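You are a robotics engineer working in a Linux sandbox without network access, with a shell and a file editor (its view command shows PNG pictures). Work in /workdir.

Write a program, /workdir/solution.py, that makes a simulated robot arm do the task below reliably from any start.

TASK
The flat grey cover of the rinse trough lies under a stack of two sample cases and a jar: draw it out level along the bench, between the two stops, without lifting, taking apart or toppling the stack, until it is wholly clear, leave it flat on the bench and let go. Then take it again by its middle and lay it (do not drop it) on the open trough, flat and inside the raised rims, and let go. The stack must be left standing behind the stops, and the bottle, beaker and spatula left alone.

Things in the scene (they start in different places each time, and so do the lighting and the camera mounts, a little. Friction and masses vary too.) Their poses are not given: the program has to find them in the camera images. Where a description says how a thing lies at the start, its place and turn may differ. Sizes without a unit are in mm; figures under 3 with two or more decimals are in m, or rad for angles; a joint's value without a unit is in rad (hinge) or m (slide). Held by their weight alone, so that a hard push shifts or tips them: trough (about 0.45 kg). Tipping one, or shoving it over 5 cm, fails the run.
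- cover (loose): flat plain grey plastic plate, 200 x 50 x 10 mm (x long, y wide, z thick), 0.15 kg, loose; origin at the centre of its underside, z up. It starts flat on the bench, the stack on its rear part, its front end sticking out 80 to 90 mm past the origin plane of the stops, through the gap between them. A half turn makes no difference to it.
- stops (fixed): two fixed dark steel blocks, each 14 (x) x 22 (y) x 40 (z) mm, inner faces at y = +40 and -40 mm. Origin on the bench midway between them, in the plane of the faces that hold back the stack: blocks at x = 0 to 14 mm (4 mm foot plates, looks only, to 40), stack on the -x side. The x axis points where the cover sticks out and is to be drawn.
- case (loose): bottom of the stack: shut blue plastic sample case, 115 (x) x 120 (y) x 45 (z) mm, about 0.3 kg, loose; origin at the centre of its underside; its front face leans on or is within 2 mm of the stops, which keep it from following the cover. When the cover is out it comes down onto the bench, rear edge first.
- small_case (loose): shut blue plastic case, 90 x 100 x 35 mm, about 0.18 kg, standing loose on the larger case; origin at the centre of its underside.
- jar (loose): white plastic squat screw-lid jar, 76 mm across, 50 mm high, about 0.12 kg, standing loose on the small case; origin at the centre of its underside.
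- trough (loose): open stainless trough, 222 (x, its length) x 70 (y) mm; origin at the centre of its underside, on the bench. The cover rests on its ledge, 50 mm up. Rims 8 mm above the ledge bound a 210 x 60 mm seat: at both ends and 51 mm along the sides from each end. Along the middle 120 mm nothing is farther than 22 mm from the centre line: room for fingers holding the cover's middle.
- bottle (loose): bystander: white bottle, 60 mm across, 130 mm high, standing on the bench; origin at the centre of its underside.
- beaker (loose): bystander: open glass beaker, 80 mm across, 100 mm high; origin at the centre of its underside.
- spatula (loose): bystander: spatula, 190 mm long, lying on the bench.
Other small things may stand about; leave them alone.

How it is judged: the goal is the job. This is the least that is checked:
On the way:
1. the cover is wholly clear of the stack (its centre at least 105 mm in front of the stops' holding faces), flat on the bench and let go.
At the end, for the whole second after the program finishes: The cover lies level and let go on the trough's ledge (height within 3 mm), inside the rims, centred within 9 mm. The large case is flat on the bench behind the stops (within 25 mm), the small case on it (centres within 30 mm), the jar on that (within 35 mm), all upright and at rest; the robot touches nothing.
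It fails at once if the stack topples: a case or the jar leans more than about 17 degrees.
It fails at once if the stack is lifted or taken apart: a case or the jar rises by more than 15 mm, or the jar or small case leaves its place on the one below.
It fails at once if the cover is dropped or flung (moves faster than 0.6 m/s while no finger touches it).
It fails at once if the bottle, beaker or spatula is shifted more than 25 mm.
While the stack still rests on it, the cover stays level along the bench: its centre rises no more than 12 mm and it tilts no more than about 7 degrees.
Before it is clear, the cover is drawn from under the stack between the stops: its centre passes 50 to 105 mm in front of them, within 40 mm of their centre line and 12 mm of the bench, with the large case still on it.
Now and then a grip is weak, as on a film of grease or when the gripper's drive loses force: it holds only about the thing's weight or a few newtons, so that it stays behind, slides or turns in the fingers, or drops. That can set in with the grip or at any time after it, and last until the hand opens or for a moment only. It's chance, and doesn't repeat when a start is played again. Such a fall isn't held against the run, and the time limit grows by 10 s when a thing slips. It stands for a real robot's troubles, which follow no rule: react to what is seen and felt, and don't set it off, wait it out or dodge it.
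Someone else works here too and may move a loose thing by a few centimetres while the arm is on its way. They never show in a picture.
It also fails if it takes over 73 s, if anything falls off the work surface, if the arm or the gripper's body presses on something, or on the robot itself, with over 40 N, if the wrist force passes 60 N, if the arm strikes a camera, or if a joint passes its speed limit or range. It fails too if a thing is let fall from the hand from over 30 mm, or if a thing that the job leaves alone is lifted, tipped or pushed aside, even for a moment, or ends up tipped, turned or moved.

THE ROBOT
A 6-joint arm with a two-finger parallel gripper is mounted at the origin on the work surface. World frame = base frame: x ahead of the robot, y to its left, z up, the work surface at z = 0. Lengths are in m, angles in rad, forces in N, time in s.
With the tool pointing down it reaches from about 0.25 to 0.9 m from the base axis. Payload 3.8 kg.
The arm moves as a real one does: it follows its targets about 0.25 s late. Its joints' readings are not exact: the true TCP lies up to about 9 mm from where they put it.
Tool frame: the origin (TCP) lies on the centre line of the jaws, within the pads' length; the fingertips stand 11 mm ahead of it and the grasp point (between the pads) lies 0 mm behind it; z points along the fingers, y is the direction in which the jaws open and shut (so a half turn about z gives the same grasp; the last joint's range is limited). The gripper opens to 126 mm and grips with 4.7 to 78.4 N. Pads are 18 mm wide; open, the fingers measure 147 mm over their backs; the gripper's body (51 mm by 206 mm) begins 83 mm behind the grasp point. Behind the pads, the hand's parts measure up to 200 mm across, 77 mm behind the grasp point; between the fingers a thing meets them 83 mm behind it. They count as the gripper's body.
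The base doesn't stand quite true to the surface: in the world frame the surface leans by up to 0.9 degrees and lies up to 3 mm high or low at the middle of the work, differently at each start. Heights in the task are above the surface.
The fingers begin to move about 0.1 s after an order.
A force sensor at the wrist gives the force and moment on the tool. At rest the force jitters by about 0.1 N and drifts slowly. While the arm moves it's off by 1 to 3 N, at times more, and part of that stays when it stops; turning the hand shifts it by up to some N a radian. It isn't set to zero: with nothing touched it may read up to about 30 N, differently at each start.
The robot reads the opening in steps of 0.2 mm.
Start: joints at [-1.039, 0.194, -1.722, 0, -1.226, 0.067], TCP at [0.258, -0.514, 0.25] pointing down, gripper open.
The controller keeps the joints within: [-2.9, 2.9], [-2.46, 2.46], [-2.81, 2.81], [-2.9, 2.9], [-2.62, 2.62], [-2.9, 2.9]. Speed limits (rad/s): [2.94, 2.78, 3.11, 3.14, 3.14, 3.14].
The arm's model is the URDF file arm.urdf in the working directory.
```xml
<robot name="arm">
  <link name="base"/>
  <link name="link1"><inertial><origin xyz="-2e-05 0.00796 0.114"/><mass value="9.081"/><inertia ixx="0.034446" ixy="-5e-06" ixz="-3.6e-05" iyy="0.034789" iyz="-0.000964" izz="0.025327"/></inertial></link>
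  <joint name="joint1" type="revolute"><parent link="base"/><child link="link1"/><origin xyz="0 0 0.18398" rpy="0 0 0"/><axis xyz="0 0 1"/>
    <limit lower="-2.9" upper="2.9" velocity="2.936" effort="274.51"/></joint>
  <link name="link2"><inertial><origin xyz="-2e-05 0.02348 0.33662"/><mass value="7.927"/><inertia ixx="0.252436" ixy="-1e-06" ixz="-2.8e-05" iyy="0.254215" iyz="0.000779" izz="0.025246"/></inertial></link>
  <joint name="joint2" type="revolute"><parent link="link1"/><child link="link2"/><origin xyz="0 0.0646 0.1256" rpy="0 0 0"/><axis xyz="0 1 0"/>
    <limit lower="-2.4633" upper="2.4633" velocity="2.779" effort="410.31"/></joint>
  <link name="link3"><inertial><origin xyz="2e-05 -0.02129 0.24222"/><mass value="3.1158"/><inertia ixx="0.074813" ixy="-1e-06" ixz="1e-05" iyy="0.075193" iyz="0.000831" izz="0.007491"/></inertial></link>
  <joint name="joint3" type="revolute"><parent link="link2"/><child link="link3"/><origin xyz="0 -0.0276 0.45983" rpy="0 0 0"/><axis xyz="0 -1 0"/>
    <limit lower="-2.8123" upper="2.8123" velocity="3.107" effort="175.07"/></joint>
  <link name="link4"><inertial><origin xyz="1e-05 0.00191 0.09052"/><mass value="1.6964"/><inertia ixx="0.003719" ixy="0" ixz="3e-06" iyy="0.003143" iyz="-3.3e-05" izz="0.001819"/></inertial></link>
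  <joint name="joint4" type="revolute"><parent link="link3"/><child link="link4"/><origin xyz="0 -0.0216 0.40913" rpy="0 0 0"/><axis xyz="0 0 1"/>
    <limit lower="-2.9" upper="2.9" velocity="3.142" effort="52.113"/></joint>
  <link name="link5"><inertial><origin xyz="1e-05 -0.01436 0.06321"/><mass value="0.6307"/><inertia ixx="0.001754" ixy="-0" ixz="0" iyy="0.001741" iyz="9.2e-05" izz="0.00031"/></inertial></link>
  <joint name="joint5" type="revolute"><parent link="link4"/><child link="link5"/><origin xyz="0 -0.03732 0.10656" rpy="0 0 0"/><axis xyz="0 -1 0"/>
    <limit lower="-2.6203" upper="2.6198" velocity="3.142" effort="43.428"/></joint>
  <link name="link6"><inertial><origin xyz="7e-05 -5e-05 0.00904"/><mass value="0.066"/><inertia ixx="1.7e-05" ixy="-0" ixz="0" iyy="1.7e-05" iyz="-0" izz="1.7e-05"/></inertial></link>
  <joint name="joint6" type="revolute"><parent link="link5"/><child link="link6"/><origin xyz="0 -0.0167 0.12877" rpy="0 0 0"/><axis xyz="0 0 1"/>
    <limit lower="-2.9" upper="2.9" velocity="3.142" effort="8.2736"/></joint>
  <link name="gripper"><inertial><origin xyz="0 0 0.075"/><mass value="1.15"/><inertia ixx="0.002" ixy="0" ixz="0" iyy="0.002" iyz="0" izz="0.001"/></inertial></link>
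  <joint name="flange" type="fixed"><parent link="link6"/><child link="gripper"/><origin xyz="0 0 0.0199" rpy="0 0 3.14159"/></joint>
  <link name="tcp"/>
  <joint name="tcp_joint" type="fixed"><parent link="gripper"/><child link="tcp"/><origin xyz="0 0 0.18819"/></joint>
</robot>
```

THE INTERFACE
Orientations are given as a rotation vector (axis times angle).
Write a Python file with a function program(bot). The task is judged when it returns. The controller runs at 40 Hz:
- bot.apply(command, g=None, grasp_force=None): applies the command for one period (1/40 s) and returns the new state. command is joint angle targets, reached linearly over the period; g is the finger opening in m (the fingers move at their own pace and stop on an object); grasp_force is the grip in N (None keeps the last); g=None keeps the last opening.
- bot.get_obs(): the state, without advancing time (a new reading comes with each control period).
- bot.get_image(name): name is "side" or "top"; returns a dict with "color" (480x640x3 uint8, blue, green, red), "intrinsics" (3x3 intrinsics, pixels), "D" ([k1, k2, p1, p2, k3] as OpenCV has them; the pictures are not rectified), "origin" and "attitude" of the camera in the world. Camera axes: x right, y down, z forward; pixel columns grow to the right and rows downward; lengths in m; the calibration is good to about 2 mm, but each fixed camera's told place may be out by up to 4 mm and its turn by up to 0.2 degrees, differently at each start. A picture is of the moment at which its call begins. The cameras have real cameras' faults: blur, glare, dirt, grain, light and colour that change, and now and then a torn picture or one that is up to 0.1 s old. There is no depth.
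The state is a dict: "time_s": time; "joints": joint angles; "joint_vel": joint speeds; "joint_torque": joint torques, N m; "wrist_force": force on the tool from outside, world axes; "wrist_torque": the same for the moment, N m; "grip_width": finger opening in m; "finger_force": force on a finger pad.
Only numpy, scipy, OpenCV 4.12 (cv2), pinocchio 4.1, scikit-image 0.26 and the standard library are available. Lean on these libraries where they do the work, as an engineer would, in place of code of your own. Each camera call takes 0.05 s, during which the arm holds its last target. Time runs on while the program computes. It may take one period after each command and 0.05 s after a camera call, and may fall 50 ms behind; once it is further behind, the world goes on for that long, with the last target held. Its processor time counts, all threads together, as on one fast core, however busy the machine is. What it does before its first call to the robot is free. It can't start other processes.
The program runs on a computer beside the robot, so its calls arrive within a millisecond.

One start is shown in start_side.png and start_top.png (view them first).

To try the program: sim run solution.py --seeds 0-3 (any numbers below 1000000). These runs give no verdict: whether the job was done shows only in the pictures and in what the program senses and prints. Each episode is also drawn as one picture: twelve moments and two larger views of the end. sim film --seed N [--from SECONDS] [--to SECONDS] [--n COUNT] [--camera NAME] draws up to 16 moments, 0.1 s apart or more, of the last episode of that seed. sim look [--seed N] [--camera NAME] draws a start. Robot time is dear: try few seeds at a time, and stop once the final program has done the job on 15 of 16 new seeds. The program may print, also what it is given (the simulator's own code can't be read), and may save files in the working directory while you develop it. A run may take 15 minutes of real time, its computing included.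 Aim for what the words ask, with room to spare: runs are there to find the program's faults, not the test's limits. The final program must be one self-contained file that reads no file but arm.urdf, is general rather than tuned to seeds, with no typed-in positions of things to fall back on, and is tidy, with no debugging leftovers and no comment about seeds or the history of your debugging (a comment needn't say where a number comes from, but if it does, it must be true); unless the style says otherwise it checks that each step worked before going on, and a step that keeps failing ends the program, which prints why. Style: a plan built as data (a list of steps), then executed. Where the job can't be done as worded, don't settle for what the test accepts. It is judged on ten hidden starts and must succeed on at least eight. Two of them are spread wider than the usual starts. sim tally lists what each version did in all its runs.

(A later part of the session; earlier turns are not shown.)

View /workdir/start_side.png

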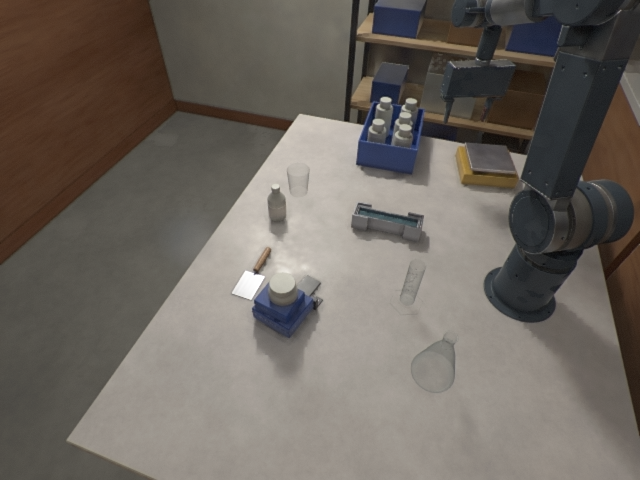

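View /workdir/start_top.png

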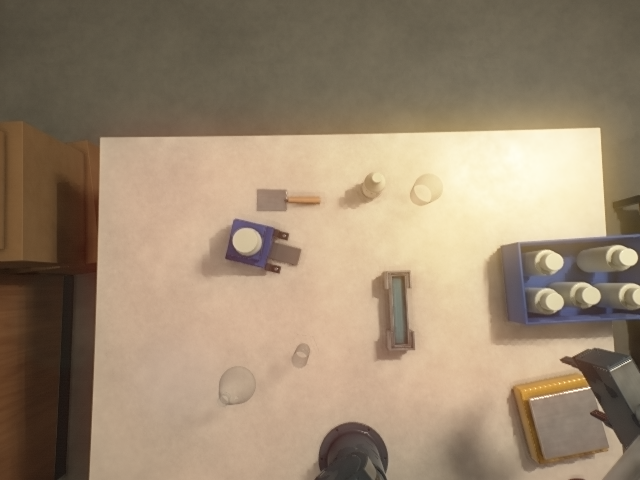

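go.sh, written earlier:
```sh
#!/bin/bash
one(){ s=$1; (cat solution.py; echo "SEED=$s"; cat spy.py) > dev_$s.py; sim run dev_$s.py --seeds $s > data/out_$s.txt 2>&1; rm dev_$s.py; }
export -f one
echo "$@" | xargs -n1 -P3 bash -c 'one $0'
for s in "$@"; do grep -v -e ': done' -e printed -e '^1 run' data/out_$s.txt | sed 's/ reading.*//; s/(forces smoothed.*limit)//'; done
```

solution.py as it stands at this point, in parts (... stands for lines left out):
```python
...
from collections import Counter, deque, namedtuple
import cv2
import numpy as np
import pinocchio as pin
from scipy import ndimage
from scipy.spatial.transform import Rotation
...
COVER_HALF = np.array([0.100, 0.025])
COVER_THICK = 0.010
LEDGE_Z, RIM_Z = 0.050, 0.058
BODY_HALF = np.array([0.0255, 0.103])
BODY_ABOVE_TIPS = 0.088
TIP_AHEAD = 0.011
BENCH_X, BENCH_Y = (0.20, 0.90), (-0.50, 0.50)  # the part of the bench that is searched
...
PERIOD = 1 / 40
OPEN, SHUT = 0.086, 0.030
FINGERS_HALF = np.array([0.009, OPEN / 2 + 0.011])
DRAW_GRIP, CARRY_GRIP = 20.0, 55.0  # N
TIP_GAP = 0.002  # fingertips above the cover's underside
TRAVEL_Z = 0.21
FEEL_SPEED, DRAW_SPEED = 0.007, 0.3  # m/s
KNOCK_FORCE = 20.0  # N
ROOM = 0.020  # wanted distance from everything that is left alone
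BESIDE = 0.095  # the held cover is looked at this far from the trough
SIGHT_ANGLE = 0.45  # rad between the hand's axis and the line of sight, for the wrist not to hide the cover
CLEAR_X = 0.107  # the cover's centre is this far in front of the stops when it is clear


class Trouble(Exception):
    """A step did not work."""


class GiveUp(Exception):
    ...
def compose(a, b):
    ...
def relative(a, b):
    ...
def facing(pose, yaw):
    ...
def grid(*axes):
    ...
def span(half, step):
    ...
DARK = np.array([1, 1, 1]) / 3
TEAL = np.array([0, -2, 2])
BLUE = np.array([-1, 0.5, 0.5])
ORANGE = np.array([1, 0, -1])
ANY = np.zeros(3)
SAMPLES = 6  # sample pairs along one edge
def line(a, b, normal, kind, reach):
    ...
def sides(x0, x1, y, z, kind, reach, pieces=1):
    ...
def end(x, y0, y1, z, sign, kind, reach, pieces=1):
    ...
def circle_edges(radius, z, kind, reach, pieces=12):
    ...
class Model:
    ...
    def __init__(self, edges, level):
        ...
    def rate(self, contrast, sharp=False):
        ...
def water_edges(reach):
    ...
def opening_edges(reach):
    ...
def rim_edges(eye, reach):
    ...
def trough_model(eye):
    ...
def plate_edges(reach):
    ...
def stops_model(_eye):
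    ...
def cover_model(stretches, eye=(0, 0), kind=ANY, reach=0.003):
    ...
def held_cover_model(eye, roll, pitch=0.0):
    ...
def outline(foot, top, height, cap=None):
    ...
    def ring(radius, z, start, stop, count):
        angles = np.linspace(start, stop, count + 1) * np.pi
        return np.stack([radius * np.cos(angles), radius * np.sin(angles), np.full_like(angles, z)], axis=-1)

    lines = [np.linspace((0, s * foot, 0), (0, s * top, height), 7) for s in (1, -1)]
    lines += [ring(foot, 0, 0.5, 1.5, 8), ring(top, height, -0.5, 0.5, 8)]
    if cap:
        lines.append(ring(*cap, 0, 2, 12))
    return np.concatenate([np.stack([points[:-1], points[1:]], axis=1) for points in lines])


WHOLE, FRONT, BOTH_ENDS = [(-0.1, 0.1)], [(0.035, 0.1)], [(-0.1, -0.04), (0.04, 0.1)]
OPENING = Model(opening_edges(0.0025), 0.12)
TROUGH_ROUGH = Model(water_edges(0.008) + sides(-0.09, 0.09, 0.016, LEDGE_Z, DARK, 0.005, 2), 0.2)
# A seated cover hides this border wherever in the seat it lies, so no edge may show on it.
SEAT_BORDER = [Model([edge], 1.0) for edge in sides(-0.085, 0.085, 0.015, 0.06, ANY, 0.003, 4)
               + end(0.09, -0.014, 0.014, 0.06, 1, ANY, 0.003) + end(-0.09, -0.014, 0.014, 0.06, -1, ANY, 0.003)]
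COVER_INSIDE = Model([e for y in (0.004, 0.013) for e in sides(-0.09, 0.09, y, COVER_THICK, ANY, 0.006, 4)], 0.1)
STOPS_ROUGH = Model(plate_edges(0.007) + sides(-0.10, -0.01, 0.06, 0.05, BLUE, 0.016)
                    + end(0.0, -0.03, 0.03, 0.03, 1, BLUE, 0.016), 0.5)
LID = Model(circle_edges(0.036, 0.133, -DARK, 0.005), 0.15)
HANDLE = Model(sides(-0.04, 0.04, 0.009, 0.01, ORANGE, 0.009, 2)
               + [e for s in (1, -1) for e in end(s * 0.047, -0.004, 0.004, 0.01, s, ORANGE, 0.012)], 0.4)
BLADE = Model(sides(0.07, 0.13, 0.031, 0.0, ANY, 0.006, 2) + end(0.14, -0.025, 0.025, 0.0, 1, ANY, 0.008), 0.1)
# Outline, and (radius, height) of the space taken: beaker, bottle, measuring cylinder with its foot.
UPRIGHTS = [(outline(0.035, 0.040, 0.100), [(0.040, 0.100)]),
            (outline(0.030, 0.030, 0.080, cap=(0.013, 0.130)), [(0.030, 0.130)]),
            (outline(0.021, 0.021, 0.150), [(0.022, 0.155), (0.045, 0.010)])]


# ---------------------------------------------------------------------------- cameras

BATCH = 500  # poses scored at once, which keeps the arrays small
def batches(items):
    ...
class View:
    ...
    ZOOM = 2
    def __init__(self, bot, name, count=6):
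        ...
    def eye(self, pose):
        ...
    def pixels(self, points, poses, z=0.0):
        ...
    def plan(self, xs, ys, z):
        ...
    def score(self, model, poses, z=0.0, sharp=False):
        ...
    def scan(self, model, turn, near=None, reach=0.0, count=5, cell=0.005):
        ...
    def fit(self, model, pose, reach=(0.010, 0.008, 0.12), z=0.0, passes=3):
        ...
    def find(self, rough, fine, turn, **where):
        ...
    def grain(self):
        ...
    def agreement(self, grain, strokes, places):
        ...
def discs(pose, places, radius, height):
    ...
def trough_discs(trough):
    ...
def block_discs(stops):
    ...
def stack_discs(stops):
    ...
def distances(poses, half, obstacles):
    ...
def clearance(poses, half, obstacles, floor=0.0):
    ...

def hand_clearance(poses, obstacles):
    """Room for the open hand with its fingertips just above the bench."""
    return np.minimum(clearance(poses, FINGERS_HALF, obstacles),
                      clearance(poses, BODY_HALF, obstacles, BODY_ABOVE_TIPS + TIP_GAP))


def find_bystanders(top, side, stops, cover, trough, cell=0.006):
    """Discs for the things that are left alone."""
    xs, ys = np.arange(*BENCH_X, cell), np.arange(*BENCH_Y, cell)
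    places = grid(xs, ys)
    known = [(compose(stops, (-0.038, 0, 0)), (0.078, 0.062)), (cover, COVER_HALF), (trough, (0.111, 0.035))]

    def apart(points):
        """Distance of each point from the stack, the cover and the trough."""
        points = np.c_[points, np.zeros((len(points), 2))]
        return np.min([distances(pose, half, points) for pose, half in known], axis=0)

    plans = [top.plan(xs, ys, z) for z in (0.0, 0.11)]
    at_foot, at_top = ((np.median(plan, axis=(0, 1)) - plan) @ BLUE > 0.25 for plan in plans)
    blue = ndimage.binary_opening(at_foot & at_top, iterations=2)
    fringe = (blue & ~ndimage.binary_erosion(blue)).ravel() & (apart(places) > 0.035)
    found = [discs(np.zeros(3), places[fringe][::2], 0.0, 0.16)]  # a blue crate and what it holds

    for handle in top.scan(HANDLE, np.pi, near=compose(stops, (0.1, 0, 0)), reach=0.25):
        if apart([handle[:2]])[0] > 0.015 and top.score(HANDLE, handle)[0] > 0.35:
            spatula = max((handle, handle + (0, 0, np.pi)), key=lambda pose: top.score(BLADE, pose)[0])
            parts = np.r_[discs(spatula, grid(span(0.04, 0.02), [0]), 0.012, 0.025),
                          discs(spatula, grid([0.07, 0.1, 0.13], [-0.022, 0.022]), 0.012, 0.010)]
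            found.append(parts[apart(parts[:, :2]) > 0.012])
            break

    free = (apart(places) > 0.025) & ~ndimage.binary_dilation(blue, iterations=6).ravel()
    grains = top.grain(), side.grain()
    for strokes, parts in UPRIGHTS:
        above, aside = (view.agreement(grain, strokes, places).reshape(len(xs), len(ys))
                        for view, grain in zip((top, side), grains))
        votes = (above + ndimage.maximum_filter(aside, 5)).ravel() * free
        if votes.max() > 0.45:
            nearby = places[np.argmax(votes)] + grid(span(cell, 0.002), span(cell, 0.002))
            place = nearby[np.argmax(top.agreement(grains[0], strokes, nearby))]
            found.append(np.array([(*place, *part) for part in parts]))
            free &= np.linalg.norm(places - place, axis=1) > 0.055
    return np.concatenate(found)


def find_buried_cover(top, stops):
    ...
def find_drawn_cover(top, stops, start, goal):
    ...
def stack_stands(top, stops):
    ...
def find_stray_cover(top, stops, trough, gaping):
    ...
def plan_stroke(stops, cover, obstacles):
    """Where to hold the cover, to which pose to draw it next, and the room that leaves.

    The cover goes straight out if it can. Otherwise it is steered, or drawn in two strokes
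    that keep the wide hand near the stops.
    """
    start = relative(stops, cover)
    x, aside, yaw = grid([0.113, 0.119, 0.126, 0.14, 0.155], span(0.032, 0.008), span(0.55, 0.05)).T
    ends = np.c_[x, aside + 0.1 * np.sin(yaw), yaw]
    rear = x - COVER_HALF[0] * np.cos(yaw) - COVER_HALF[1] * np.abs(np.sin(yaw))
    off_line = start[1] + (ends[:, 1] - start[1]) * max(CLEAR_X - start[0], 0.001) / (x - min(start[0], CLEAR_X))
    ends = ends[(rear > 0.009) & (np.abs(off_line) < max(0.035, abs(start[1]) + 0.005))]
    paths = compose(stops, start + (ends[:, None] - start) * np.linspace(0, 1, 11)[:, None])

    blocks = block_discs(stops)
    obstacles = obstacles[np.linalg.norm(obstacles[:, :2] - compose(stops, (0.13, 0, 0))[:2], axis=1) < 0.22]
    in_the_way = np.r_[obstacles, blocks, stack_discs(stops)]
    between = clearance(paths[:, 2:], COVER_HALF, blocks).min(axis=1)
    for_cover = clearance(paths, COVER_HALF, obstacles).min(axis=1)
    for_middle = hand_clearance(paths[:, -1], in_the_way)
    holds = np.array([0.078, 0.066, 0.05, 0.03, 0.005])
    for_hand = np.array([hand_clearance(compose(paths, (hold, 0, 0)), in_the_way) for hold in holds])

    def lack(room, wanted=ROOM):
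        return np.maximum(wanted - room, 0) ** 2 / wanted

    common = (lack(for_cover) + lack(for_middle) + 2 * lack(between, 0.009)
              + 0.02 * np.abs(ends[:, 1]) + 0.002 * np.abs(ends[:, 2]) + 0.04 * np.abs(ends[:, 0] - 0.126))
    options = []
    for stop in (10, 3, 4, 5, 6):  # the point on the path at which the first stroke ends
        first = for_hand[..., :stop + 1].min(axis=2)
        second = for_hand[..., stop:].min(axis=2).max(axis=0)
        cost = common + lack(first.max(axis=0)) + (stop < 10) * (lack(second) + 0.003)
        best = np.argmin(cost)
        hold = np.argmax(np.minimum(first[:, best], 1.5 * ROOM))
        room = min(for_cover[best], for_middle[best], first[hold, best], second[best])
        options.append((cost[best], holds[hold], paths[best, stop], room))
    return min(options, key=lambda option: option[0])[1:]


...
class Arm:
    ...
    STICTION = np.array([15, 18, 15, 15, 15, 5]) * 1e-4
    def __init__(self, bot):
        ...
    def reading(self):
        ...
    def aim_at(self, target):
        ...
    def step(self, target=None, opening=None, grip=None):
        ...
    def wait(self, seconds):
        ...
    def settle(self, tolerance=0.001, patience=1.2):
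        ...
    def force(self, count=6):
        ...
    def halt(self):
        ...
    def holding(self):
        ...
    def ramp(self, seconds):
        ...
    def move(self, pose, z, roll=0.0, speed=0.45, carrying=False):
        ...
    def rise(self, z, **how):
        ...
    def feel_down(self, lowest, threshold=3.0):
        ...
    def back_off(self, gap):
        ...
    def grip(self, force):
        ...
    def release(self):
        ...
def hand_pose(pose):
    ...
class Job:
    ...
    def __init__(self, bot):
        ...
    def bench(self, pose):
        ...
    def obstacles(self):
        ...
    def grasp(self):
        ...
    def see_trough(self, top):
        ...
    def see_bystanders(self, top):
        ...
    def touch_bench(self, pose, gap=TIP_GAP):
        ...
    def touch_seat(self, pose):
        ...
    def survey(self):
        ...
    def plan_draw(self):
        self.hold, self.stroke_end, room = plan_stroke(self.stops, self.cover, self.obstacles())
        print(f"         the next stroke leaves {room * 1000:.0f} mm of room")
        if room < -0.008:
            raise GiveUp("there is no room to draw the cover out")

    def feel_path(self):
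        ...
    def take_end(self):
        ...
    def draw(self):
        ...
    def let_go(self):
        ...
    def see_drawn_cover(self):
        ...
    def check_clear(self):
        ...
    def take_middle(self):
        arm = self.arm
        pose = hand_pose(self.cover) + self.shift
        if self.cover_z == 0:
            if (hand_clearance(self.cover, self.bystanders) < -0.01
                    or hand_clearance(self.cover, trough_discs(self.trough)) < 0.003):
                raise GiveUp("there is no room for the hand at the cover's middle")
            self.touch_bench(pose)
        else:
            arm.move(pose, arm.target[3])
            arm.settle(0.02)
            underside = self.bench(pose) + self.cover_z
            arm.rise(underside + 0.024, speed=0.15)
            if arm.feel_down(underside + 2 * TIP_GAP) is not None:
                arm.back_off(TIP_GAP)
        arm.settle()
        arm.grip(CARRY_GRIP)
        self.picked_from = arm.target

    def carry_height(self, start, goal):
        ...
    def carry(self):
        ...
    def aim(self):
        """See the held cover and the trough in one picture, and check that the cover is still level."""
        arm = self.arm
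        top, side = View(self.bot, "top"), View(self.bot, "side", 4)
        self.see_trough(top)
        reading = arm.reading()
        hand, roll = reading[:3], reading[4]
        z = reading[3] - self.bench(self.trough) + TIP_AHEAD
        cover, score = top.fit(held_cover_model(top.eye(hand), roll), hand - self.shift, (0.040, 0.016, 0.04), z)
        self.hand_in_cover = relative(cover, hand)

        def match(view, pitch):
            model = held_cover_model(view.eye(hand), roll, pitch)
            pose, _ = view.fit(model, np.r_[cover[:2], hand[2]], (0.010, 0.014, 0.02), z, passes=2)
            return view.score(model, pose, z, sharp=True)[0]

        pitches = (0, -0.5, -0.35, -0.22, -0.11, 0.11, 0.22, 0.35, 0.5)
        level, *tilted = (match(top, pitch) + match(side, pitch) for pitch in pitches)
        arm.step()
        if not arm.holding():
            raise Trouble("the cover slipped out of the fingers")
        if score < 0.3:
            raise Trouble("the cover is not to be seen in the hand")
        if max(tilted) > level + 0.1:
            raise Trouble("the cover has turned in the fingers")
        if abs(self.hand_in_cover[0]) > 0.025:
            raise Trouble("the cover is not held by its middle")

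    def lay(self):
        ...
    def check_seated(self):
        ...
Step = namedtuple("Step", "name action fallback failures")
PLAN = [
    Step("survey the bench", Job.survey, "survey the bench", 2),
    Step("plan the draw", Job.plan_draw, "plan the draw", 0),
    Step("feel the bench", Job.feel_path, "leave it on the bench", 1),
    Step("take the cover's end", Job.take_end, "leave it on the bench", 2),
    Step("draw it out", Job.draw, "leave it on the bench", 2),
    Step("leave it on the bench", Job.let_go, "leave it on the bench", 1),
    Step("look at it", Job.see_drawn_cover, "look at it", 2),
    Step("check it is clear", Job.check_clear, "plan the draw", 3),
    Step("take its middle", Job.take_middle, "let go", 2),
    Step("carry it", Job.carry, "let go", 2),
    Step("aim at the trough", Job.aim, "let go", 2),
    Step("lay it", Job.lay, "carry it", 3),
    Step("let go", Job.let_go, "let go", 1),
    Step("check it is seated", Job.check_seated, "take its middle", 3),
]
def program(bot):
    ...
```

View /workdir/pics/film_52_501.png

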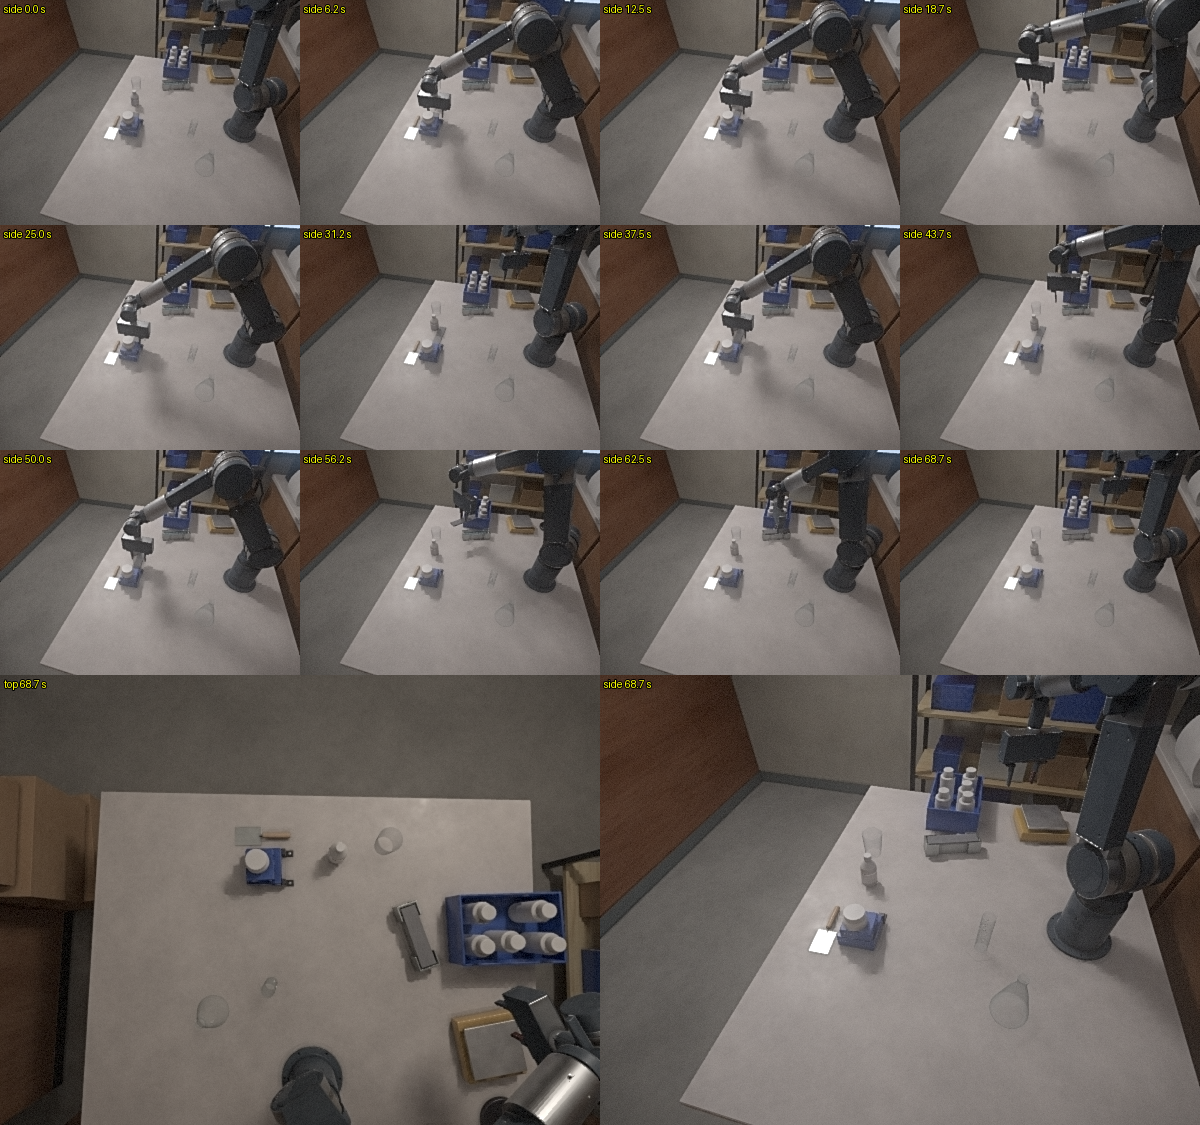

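```bash
cd /workdir && sim film --seed 501 --camera top --from 0 --to 48 --n 4; ls -t pics | head -3
```

```text
picture: /workdir/pics/part_3_501.png
part_3_501.png
film_52_501.png
film_51_501.png
```

```bash
cd /workdir && python3 -c "
import cv2,numpy as np
im=cv2.imread('pics/part_3_501.png');print(im.shape)
h,w=im.shape[0]//2,im.shape[1]//2
t=[im[i*h:(i+1)*h,j*w:(j+1)*w] for i in (0,1) for j in (0,1)]
t=[cv2.resize(x[int(h*.27):int(h*.55),int(w*.35):int(w*.72)],None,fx=3,fy=3,interpolation=cv2.INTER_CUBIC) for x in t]
cv2.imwrite('z.png',np.vstack([np.hstack(t[:2]),np.hstack(t[2:])]))"
```

View /workdir/z.png

```text
(900, 1200, 3)
```

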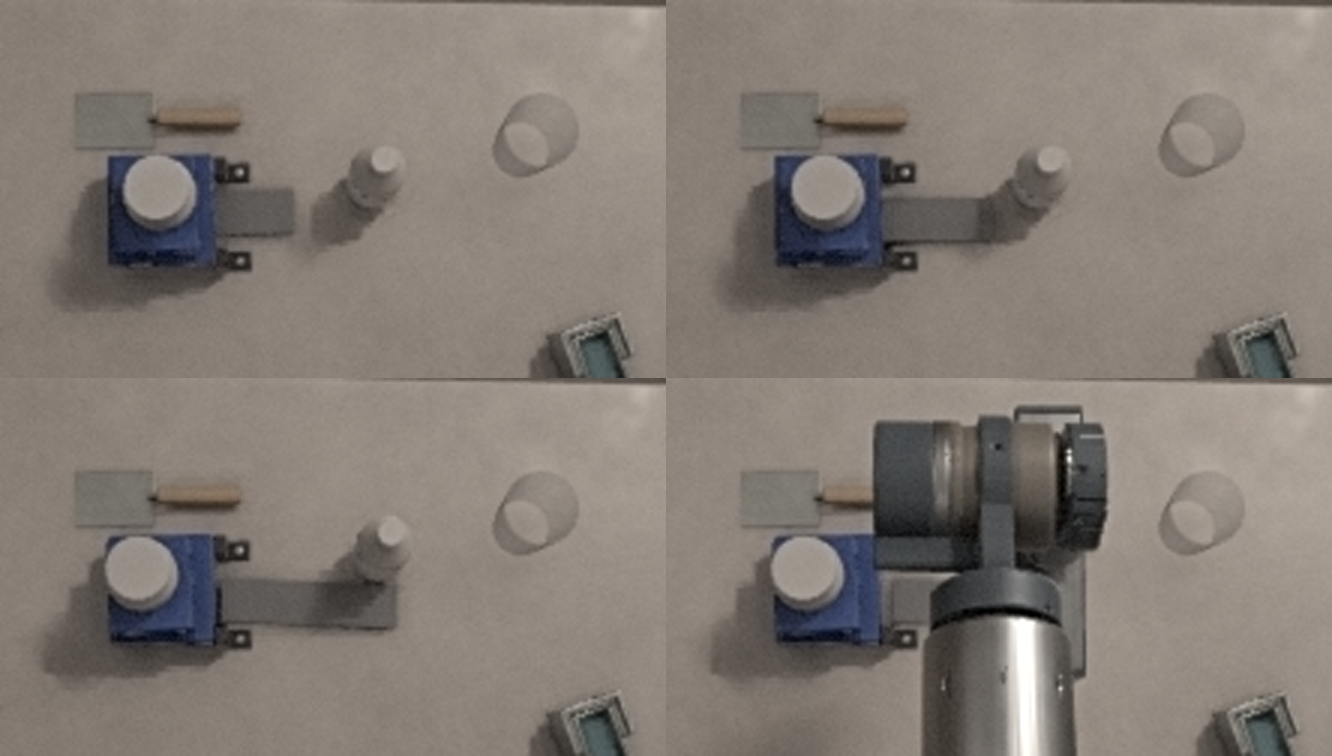

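```bash
cd /workdir && cat t5.py; cat dbg.py; export OMP_NUM_THREADS=1 OPENBLAS_NUM_THREADS=1; python3 t5.py | tail -40
```

```text
from dbg import *
np.set_printoptions(precision=3,suppress=True)
for s,tr,st,cv,D in pickle.load(open('data/layouts.pkl','rb')):
    D=np.array([d[:4] for d in D]).reshape(-1,4)
    h,e,r=plan_stroke(st[0],cv[0],np.r_[D,trough_discs(tr[0])]); e=relative(st[0],e)
    if r<.012 or e[0]<.11: print(s,h,e,round(r*1000))
    if tr[1]<.33 or tr[0][1]<-.4: print('trough?',s,tr)
from solution import *
import pickle
class Fake:
    def __init__(s,shots): s.s=shots; s.i=-1
    def get_image(s,n): s.i+=1; return s.s[s.i%len(s.s)]
def mk(shots): return View(Fake(shots),'',max(3,len(shots)))
def show(v): return (np.exp(v.image)-10).clip(0,255).astype('uint8')
def load(s): return pickle.load(open(f'data/run_{s}.pkl','rb'))
def rect(v,pose,z,hx=.14,hy=.06,res=.0004):
    X=np.arange(-hx,hx,res);Y=np.arange(-hy,hy,res)
    px=v.pixels(grid(X,Y,[z]),pose).reshape(len(X),len(Y),2).transpose(1,0,2).copy()
    return cv2.remap(show(v),px,None,cv2.INTER_CUBIC)
trough? 4 (array([ 0.451, -0.268,  2.825]), 0.3247665762901306)
15 0.078 [ 0.025 -0.011 -0.135] 17
31 0.078 [0.04  0.001 0.053] 0
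37 0.078 [ 0.056 -0.005 -0.06 ] 19
42 0.078 [ 0.051 -0.004 -0.081] 19
44 0.066 [ 0.037 -0.007  0.004] 4
49 0.078 [ 0.044 -0.002  0.031] 21
60 0.066 [0.054 0.002 0.056] 20
63 0.066 [ 0.049 -0.008 -0.043] 17
67 0.066 [0.027 0.    0.058] 3
trough? 76 (array([ 0.586, -0.132,  0.387]), 0.3148546516895294)
trough? 79 (array([ 0.573, -0.514,  1.635]), 0.2551841735839844)
80 0.078 [0.053 0.015 0.23 ] 18
trough? 81 (array([ 0.591, -0.293,  0.39 ]), 0.32573968172073364)
82 0.066 [0.049 0.014 0.174] 14
trough? 82 (array([ 0.553, -0.151,  3.182]), 0.2449743002653122)
101 0.05 [ 0.14 -0.04 -0.5 ] 6
106 0.066 [ 0.029 -0.004  0.016] -1
trough? 119 (array([ 0.429, -0.234,  2.731]), 0.3241238594055176)
```

```bash
cd /workdir && cat > t16.py <<'E'
from dbg import *
np.set_printoptions(precision=3,suppress=True,linewidth=200)
out=[]
for s in (501,1,3,12,8,82,42,15,0,6):
    L,P=load(s)
    T=[p for p in P if p[0]=='top' and len(p[3])>3]; S=[p for p in P if p[0]=='side' and len(p[3])>3]
    a=mk(T[0][3]); b=mk(S[0][3]); st=a.find(STOPS_ROUGH,stops_model,2*np.pi,count=10)[0]; c=find_buried_cover(a,st)[0]; tr=a.find(TROUGH_ROUGH,trough_model,np.pi)[0]
    D=find_bystanders(a,b,st,c,tr); B=D[np.isclose(D[:,3],.13)]
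    if not len(B): continue
    p=B[0,:2]; print(s,relative(st,np.r_[p,0]))
    row=[]
    for v in (b,):
        d=p-v.origin[:2]; d/=np.linalg.norm(d); n=np.array([-d[1],d[0]])
        U=np.arange(-.05,.05,.0004); Z=np.arange(.16,-.03,-.0004)
        pts=np.array([[[*(p+n*u),z] for u in U] for z in Z])
        px=v.pixels(pts,np.zeros(3)).reshape(len(Z),len(U),2)
        im=cv2.remap(show(v),px,None,cv2.INTER_CUBIC); im=cv2.normalize(im,None,0,255,cv2.NORM_MINMAX)
        for z in (0,.08,.09,.1,.11,.13): cv2.line(im,(0,int((.16-z)/.0004)),(30,int((.16-z)/.0004)),(0,0,255),1)
        print(' elev',np.degrees(np.arctan2(v.origin[2],np.linalg.norm(p-v.origin[:2]))))
        out.append(im)
cv2.imwrite('z.png',np.vstack([np.hstack(out[:5]),np.hstack((out[5:]+out)[:5])]))
E
python3 t16.py
```

View /workdir/z.png

```text
501 [ 0.179  0.038 -4.746]
 elev 43.78891849403347
1 [ 0.435  0.022 -4.982]
 elev 39.87580905347843
3 [ 0.319  0.222 -4.76 ]
 elev 42.19486740495854
12 [ 0.508  0.384 -4.516]
 elev 38.595015026145916
8 [ 0.386  0.032 -4.884]
 elev 40.57833153352305
82 [ 0.213 -0.008 -5.002]
 elev 43.28762891756047
42 [ 0.412  0.098 -4.83 ]
 elev 39.66196307452879
15 [ 0.08   0.274 -4.439]
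 elev 44.90320575679931
0 [ 0.276  0.222 -4.421]
 elev 40.885447586442105
6 [ 0.287  0.358 -4.633]
 elev 44.44391265027552
```

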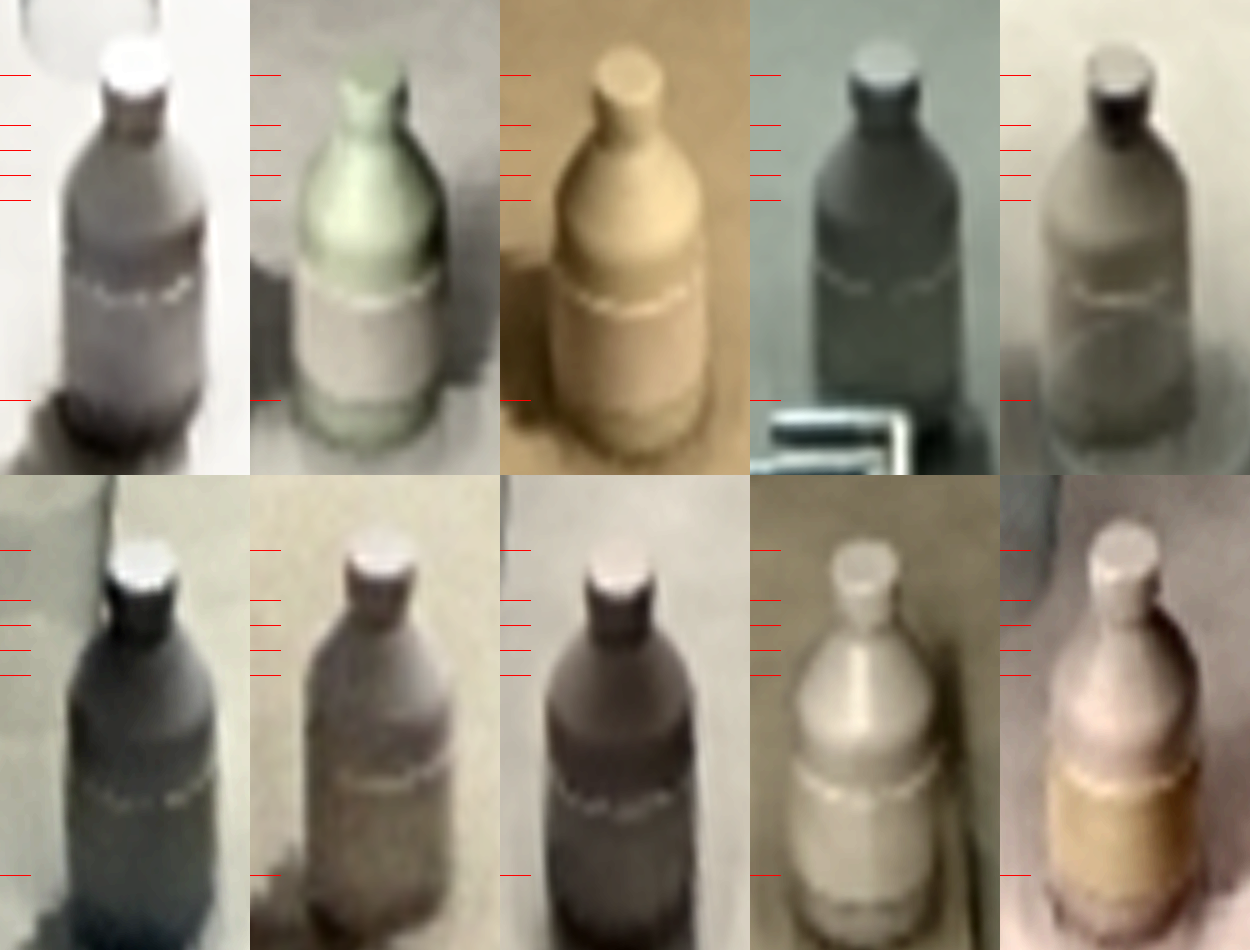

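```bash
cd /workdir && cp solution.py v_before_room.py && python3 - <<'E'
s=open('solution.py').read()
def rep(a,b):
    global s
    assert s.count(a)==1,a
    s=s.replace(a,b)
rep("[(0.030, 0.130)]),","[(0.030, 0.085), (0.026, 0.130)]),")
rep("CLEAR_X = 0.107","MIDDLE_HOLDS = np.array([0.0, -0.012, 0.012])  # places along the cover for the carrying grasp, best first\nCLEAR_X = 0.107")
rep("""def find_bystanders(""",'''def hold_clearance(covers, holds, obstacles):
    """Room for the hand at each of `holds` (first axis) along a cover at each pose."""
    return np.array([hand_clearance(compose(covers, (hold, 0, 0)), obstacles) for hold in holds])


def find_bystanders(''')
rep("for_middle = hand_clearance(paths[:, -1], in_the_way)","for_middle = hold_clearance(paths[:, -1], MIDDLE_HOLDS, in_the_way).max(axis=0)")
rep("holds = np.array([0.078, 0.066, 0.05, 0.03, 0.005])","holds = np.array([0.078, 0.066, 0.05, 0.03, 0.005, -0.012])")
rep("np.array([hand_clearance(compose(paths, (hold, 0, 0)), in_the_way) for hold in holds])","hold_clearance(paths, holds, in_the_way)")
rep("if room < -0.008:","if room < 0:")
rep("""        pose = hand_pose(self.cover) + self.shift
        if self.cover_z == 0:
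            if (hand_clearance(self.cover, self.bystanders) < -0.01
                    or hand_clearance(self.cover, trough_discs(self.trough)) < 0.003):
                raise GiveUp("there is no room for the hand at the cover's middle")
            self.touch_bench(pose)
        else:
""","""        if self.cover_z == 0:
            rooms = hold_clearance(self.cover, MIDDLE_HOLDS, np.r_[self.obstacles(), stack_discs(self.stops)])
            if rooms.max() < 0:
                raise GiveUp("there is no room for the hand at the cover's middle")
            hold = MIDDLE_HOLDS[np.argmax(np.minimum(rooms, ROOM))]
            self.touch_bench(hand_pose(compose(self.cover, (hold, 0, 0))) + self.shift)
        else:
            pose = hand_pose(self.cover) + self.shift
""")
rep("abs(self.hand_in_cover[0]) > 0.025","abs(self.hand_in_cover[0]) > 0.03")
open('solution.py','w').write(s)
E
cat > t17.py <<'E'
from dbg import *
import time
np.set_printoptions(precision=3,suppress=True,linewidth=200)
def chain(s,st,c,O):
    txt=[];worst=1
    for k in range(3):
        t=time.process_time();h,e,r=plan_stroke(st,c,O);t=time.process_time()-t; txt.append(f'{h} {relative(st,e)} {r*1000:.0f} (cov {clearance(np.linspace(c,e,11),COVER_HALF,O).min()*1000:.0f}) {t:.2f}s'); c=e; worst=min(worst,r)
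        if relative(st,e)[0]>CLEAR_X: break
    if worst<.014 or k: print(s,' | '.join(txt))
for s,tr,st,cv,D in pickle.load(open('data/layouts.pkl','rb')):
    D=np.array([d[:4] for d in D]).reshape(-1,4)
    b=np.isclose(D[:,3],.13)&np.isclose(D[:,2],.03)
    E=D[b].copy(); D[b,3]=.085; E[:,2]=.026
    chain(s,st[0],cv[0],np.r_[D,E,trough_discs(tr[0])])
L,P=load(501)
T=[p for p in P if p[0]=='top' and len(p[3])>3]; S=[p for p in P if p[0]=='side' and len(p[3])>3]
a=mk(T[0][3]); b=mk(S[0][3]); st=a.find(STOPS_ROUGH,stops_model,2*np.pi,count=10)[0]; c=find_buried_cover(a,st)[0]; tr=a.find(TROUGH_ROUGH,trough_model,np.pi)[0]
chain(501,st,c,np.r_[find_bystanders(a,b,st,c,tr),trough_discs(tr)])
E
export OMP_NUM_THREADS=1 OPENBLAS_NUM_THREADS=1; python3 t17.py
```

```text
15 0.078 [ 0.025 -0.011 -0.135] 17 (cov 42) 0.37s | 0.03 [ 0.113 -0.031 -0.4  ] 18 (cov 18) 0.26s
31 0.066 [0.056 0.005 0.095] 4 (cov 3) 0.29s | -0.012 [0.126 0.012 0.2  ] 4 (cov 4) 0.42s
37 0.078 [ 0.056 -0.005 -0.06 ] 19 (cov 54) 0.14s | 0.005 [ 0.126 -0.007 -0.15 ] 21 (cov 21) 0.17s
42 0.066 [ 0.069 -0.006 -0.095] 18 (cov 32) 0.10s | -0.012 [ 0.126 -0.012 -0.2  ] 19 (cov 19) 0.12s
44 0.05 [ 0.062 -0.01  -0.074] 8 (cov 16) 0.21s | -0.012 [ 0.113 -0.018 -0.1  ] 13 (cov 13) 0.25s
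49 0.078 [ 0.044 -0.002  0.031] 21 (cov 88) 0.18s | 0.005 [0.126 0.    0.   ] 21 (cov 56) 0.20s
60 0.066 [0.054 0.002 0.056] 20 (cov 44) 0.10s | 0.005 [0.113 0.005 0.05 ] 21 (cov 27) 0.12s
63 0.066 [ 0.049 -0.008 -0.043] 17 (cov 42) 0.11s | 0.005 [ 0.113 -0.01  -0.1  ] 17 (cov 25) 0.11s
67 0.05 [ 0.054 -0.     0.059] 11 (cov 18) 0.10s | -0.012 [ 0.113 -0.003  0.05 ] 14 (cov 17) 0.13s
80 0.078 [0.026 0.007 0.142] 18 (cov 86) 0.10s | 0.03 [ 0.119 -0.026 -0.35 ] 21 (cov 23) 0.11s
82 0.078 [0.049 0.014 0.174] 14 (cov 31) 0.17s | 0.005 [0.113 0.031 0.4  ] 15 (cov 18) 0.17s
101 0.066 [ 0.14  -0.044 -0.55 ] 9 (cov 72) 0.10s
106 0.05 [ 0.053 -0.006  0.001] 10 (cov 17) 0.14s | -0.012 [ 0.113 -0.008  0.   ] 12 (cov 12) 0.15s
501 0.05 [ 0.051 -0.011 -0.087] 11 (cov 12) 0.14s | -0.012 [ 0.113 -0.02  -0.2  ] 10 (cov 10) 0.15s
```

```bash
cd /workdir && awk 'length>120' solution.py; sim run solution.py --seeds 501 | grep -v ': done'; sim film --seed 501 --camera top --from 0 --to 32 --n 3; cat > cmp.py <<'E'
import cv2,numpy as np,sys,glob,os
f=max(glob.glob('pics/part_*'),key=os.path.getmtime)
im=cv2.imread(f);print(im.shape)
h,w=450,600
t=[im[i*h:(i+1)*h,j*w:(j+1)*w] for i in range(im.shape[0]//h) for j in range(im.shape[1]//w)][:3]
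t=[cv2.resize(x[int(h*.27):int(h*.55),int(w*.35):int(w*.72)],None,fx=3,fy=3,interpolation=cv2.INTER_CUBIC) for x in t]
cv2.imwrite('z.png',np.vstack([np.hstack(t[:2]),np.hstack([t[2],cv2.absdiff(t[0],t[2])*3])]))
E
python3 cmp.py
```

View /workdir/z.png

```text
seed 501: ran (72.12 s, 5.82 s of it while the program computed)
  peaks (forces smoothed over 0.04 s; joint_speed as a share of its limit): {'wrist_N': 12.33, 'joint_speed': 0.62}
  printed:
             the next stroke leaves 11 mm of room
     20.8 s  check it is clear: the cover's centre is only 40 mm in front of the stops
             the next stroke leaves 14 mm of room
     35.5 s  check it is clear: the cover's centre is only 59 mm in front of the stops
             the next stroke leaves 14 mm of room
             the cover came to rest +1.0 mm from the ledge's expected height
    The cover is on the trough.
seed 501 drawn, picture: /workdir/pics/film_53_501.png
1 run
picture: /workdir/pics/part_4_501.png
(900, 1200, 3)
```

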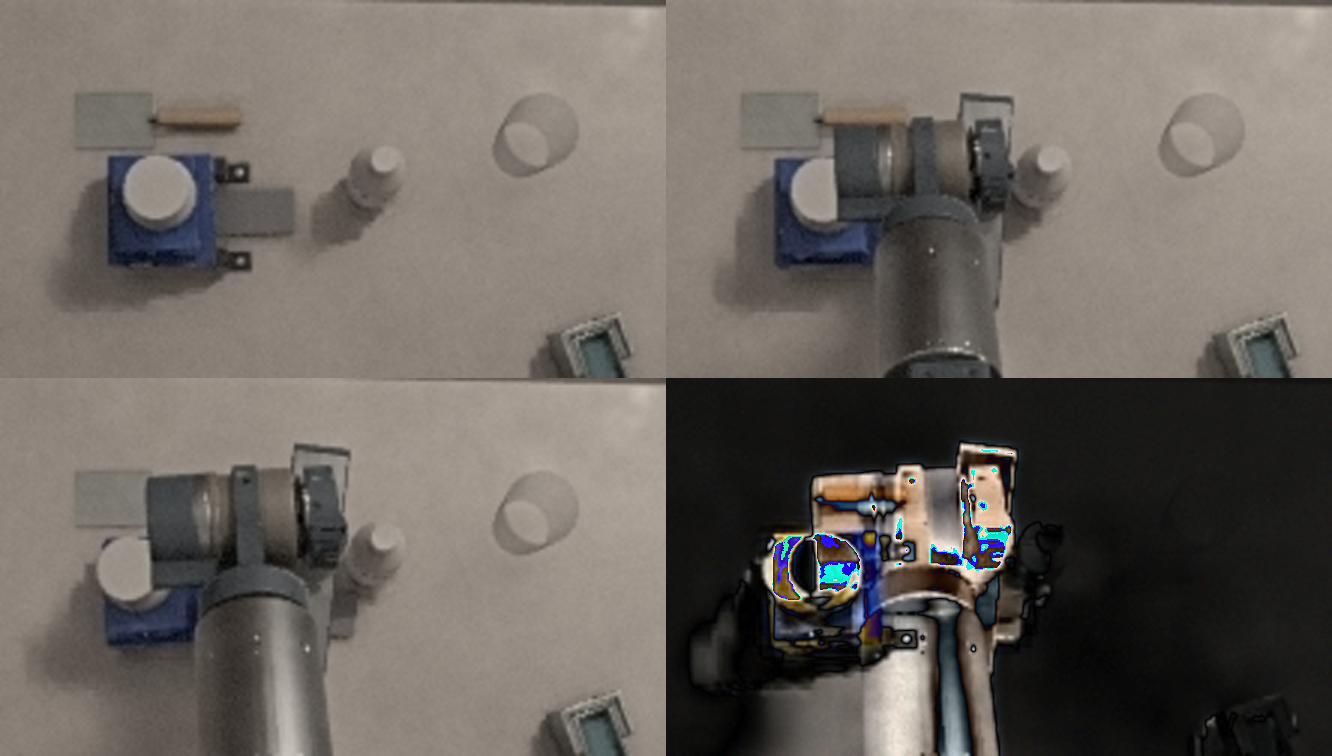

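```bash
cd /workdir && sim film --seed 501 --camera top --from 20 --to 50 --n 3; python3 cmp.py; cat go.sh; cat spy.py
```

View /workdir/z.png

```text
picture: /workdir/pics/part_5_501.png
(900, 1200, 3)
#!/bin/bash
one(){ s=$1; (cat solution.py; echo "SEED=$s"; cat spy.py) > dev_$s.py; sim run dev_$s.py --seeds $s > data/out_$s.txt 2>&1; rm dev_$s.py; }
export -f one
echo "$@" | xargs -n1 -P3 bash -c 'one $0'
for s in "$@"; do grep -v -e ': done' -e printed -e '^1 run' data/out_$s.txt | sed 's/ reading.*//; s/(forces smoothed.*limit)//'; done

_program = program
def program(bot):
    import pickle, time
    class Spy:
        log=[]; pics=[]; last=None
        def get_obs(s): return bot.get_obs()
        def apply(s,q,g=None,f=None):
            o=bot.apply(q,g,f); s.last=None
            s.log.append(np.r_[o['time_s'],q,o['joints'],o['wrist_force'],o['wrist_torque'],o['grip_width'],o['finger_force']]); return o
        def get_image(s,n):
            if s.last!=n: s.pics.append((n,bot.get_obs()['time_s'],bot.get_obs()['joints'],[])); s.last=n
            i=bot.get_image(n); s.pics[-1][3].append(i); return i
    s=Spy()
    try: _program(s)
    finally: pickle.dump((np.array(s.log),s.pics),open(f'data/run_{SEED}.pkl','wb'))
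```

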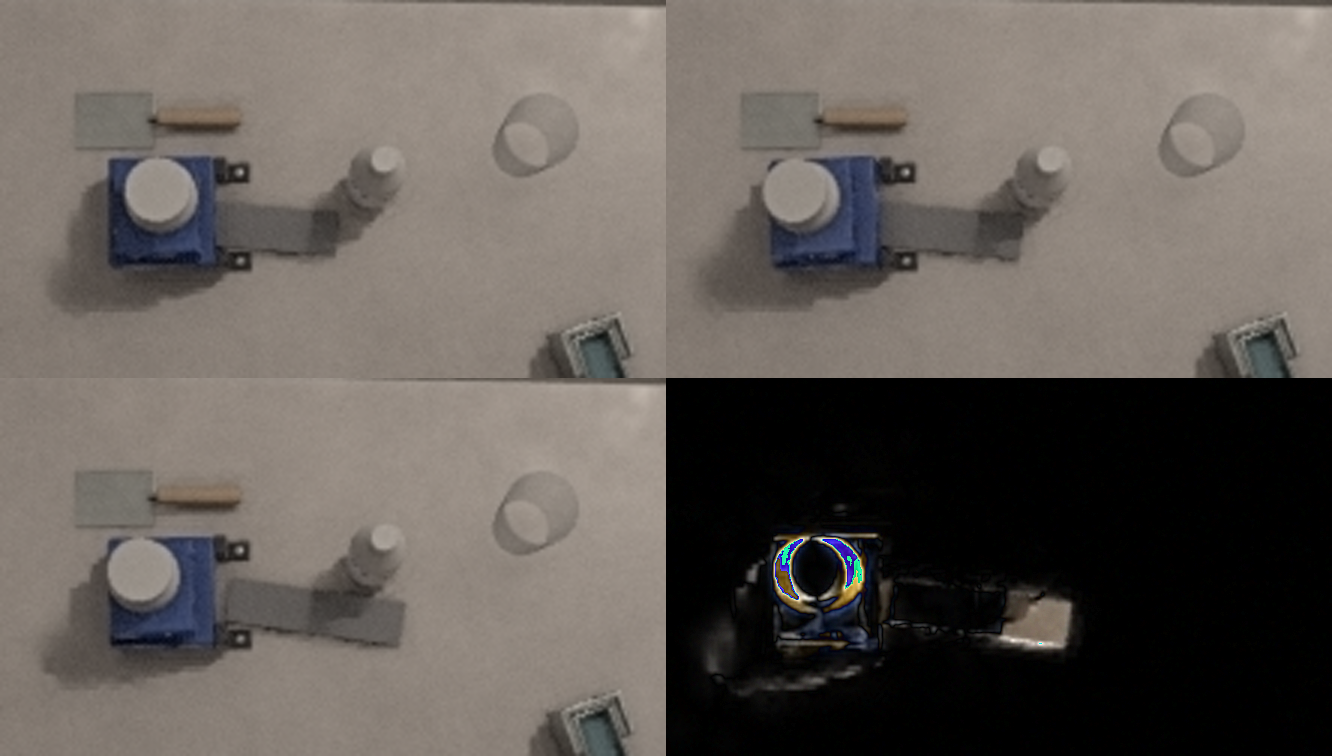

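```bash
cd /workdir && python3 - <<'E'
s=open('solution.py').read()
def rep(a,b):
    global s
    assert s.count(a)==1,a
    s=s.replace(a,b)
rep("""    options = []
    for stop in""","""    split = 0.003 if start[0] < 0 else 0.015  # there is time for a second stroke, but hardly for a third
    options = []
    for stop in""")
rep("(lack(second) + 0.003)","(lack(second) + split)")
rep("""        print(f"         the next stroke leaves {room * 1000:.0f} mm of room")
""","""        out = relative(self.stops, self.stroke_end)[0]
        print(f"         the next stroke goes to {out * 1000:.0f} mm and leaves {room * 1000:.0f} mm of room")
""")
open('solution.py','w').write(s)
E
cat >> t17.py <<'E'
O=np.r_[find_bystanders(a,b,st,c,tr),trough_discs(tr)]
for x in (.03,.036,.04,.045,.05): chain(x,st,compose(st,(x,-.011,-.087)),O)
E
sed -i 's/if worst<.014 or k/if worst<.016 or k/' t17.py
export OMP_NUM_THREADS=1 OPENBLAS_NUM_THREADS=1; python3 t17.py
```

```text
15 0.078 [ 0.025 -0.011 -0.135] 17 (cov 42) 0.37s | 0.03 [ 0.113 -0.031 -0.4  ] 18 (cov 18) 0.27s
31 0.066 [0.056 0.005 0.095] 4 (cov 3) 0.26s | -0.012 [0.126 0.012 0.2  ] 4 (cov 4) 0.30s
37 0.078 [ 0.056 -0.005 -0.06 ] 19 (cov 54) 0.17s | 0.005 [ 0.126 -0.007 -0.15 ] 21 (cov 21) 0.21s
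42 0.066 [ 0.069 -0.006 -0.095] 18 (cov 32) 0.11s | -0.012 [ 0.126 -0.012 -0.2  ] 19 (cov 19) 0.13s
44 0.05 [ 0.062 -0.01  -0.074] 8 (cov 16) 0.23s | -0.012 [ 0.113 -0.018 -0.1  ] 13 (cov 13) 0.26s
49 0.078 [ 0.044 -0.002  0.031] 21 (cov 88) 0.20s | 0.005 [0.126 0.    0.   ] 21 (cov 56) 0.22s
60 0.066 [0.054 0.002 0.056] 20 (cov 44) 0.11s | 0.005 [0.113 0.005 0.05 ] 21 (cov 27) 0.15s
63 0.066 [ 0.049 -0.008 -0.043] 17 (cov 42) 0.10s | 0.005 [ 0.113 -0.01  -0.1  ] 17 (cov 25) 0.11s
67 0.05 [ 0.054 -0.     0.059] 11 (cov 18) 0.12s | -0.012 [ 0.113 -0.003  0.05 ] 14 (cov 17) 0.14s
80 0.078 [0.026 0.007 0.142] 18 (cov 86) 0.10s | 0.03 [ 0.119 -0.026 -0.35 ] 21 (cov 23) 0.11s
82 0.078 [0.049 0.014 0.174] 14 (cov 31) 0.15s | 0.005 [0.113 0.031 0.4  ] 15 (cov 18) 0.19s
101 0.066 [ 0.14  -0.044 -0.55 ] 9 (cov 72) 0.10s
106 0.05 [ 0.053 -0.006  0.001] 10 (cov 17) 0.12s | -0.012 [ 0.113 -0.008  0.   ] 12 (cov 12) 0.13s
501 0.05 [ 0.051 -0.011 -0.087] 11 (cov 12) 0.13s | -0.012 [ 0.113 -0.02  -0.2  ] 10 (cov 10) 0.13s
0.03 0.03 [ 0.063 -0.016 -0.112] 13 (cov 13) 0.12s | -0.012 [ 0.113 -0.023 -0.15 ] 13 (cov 13) 0.13s
0.036 0.03 [ 0.059 -0.015 -0.106] 12 (cov 13) 0.12s | -0.012 [ 0.113 -0.023 -0.15 ] 12 (cov 12) 0.13s
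0.04 0.03 [ 0.062 -0.015 -0.106] 11 (cov 12) 0.13s | -0.012 [ 0.113 -0.023 -0.15 ] 11 (cov 11) 0.13s
0.045 -0.012 [ 0.113 -0.02  -0.2  ] 5 (cov 11) 0.14s
0.05 -0.012 [ 0.113 -0.02  -0.2  ] 10 (cov 10) 0.14s
```

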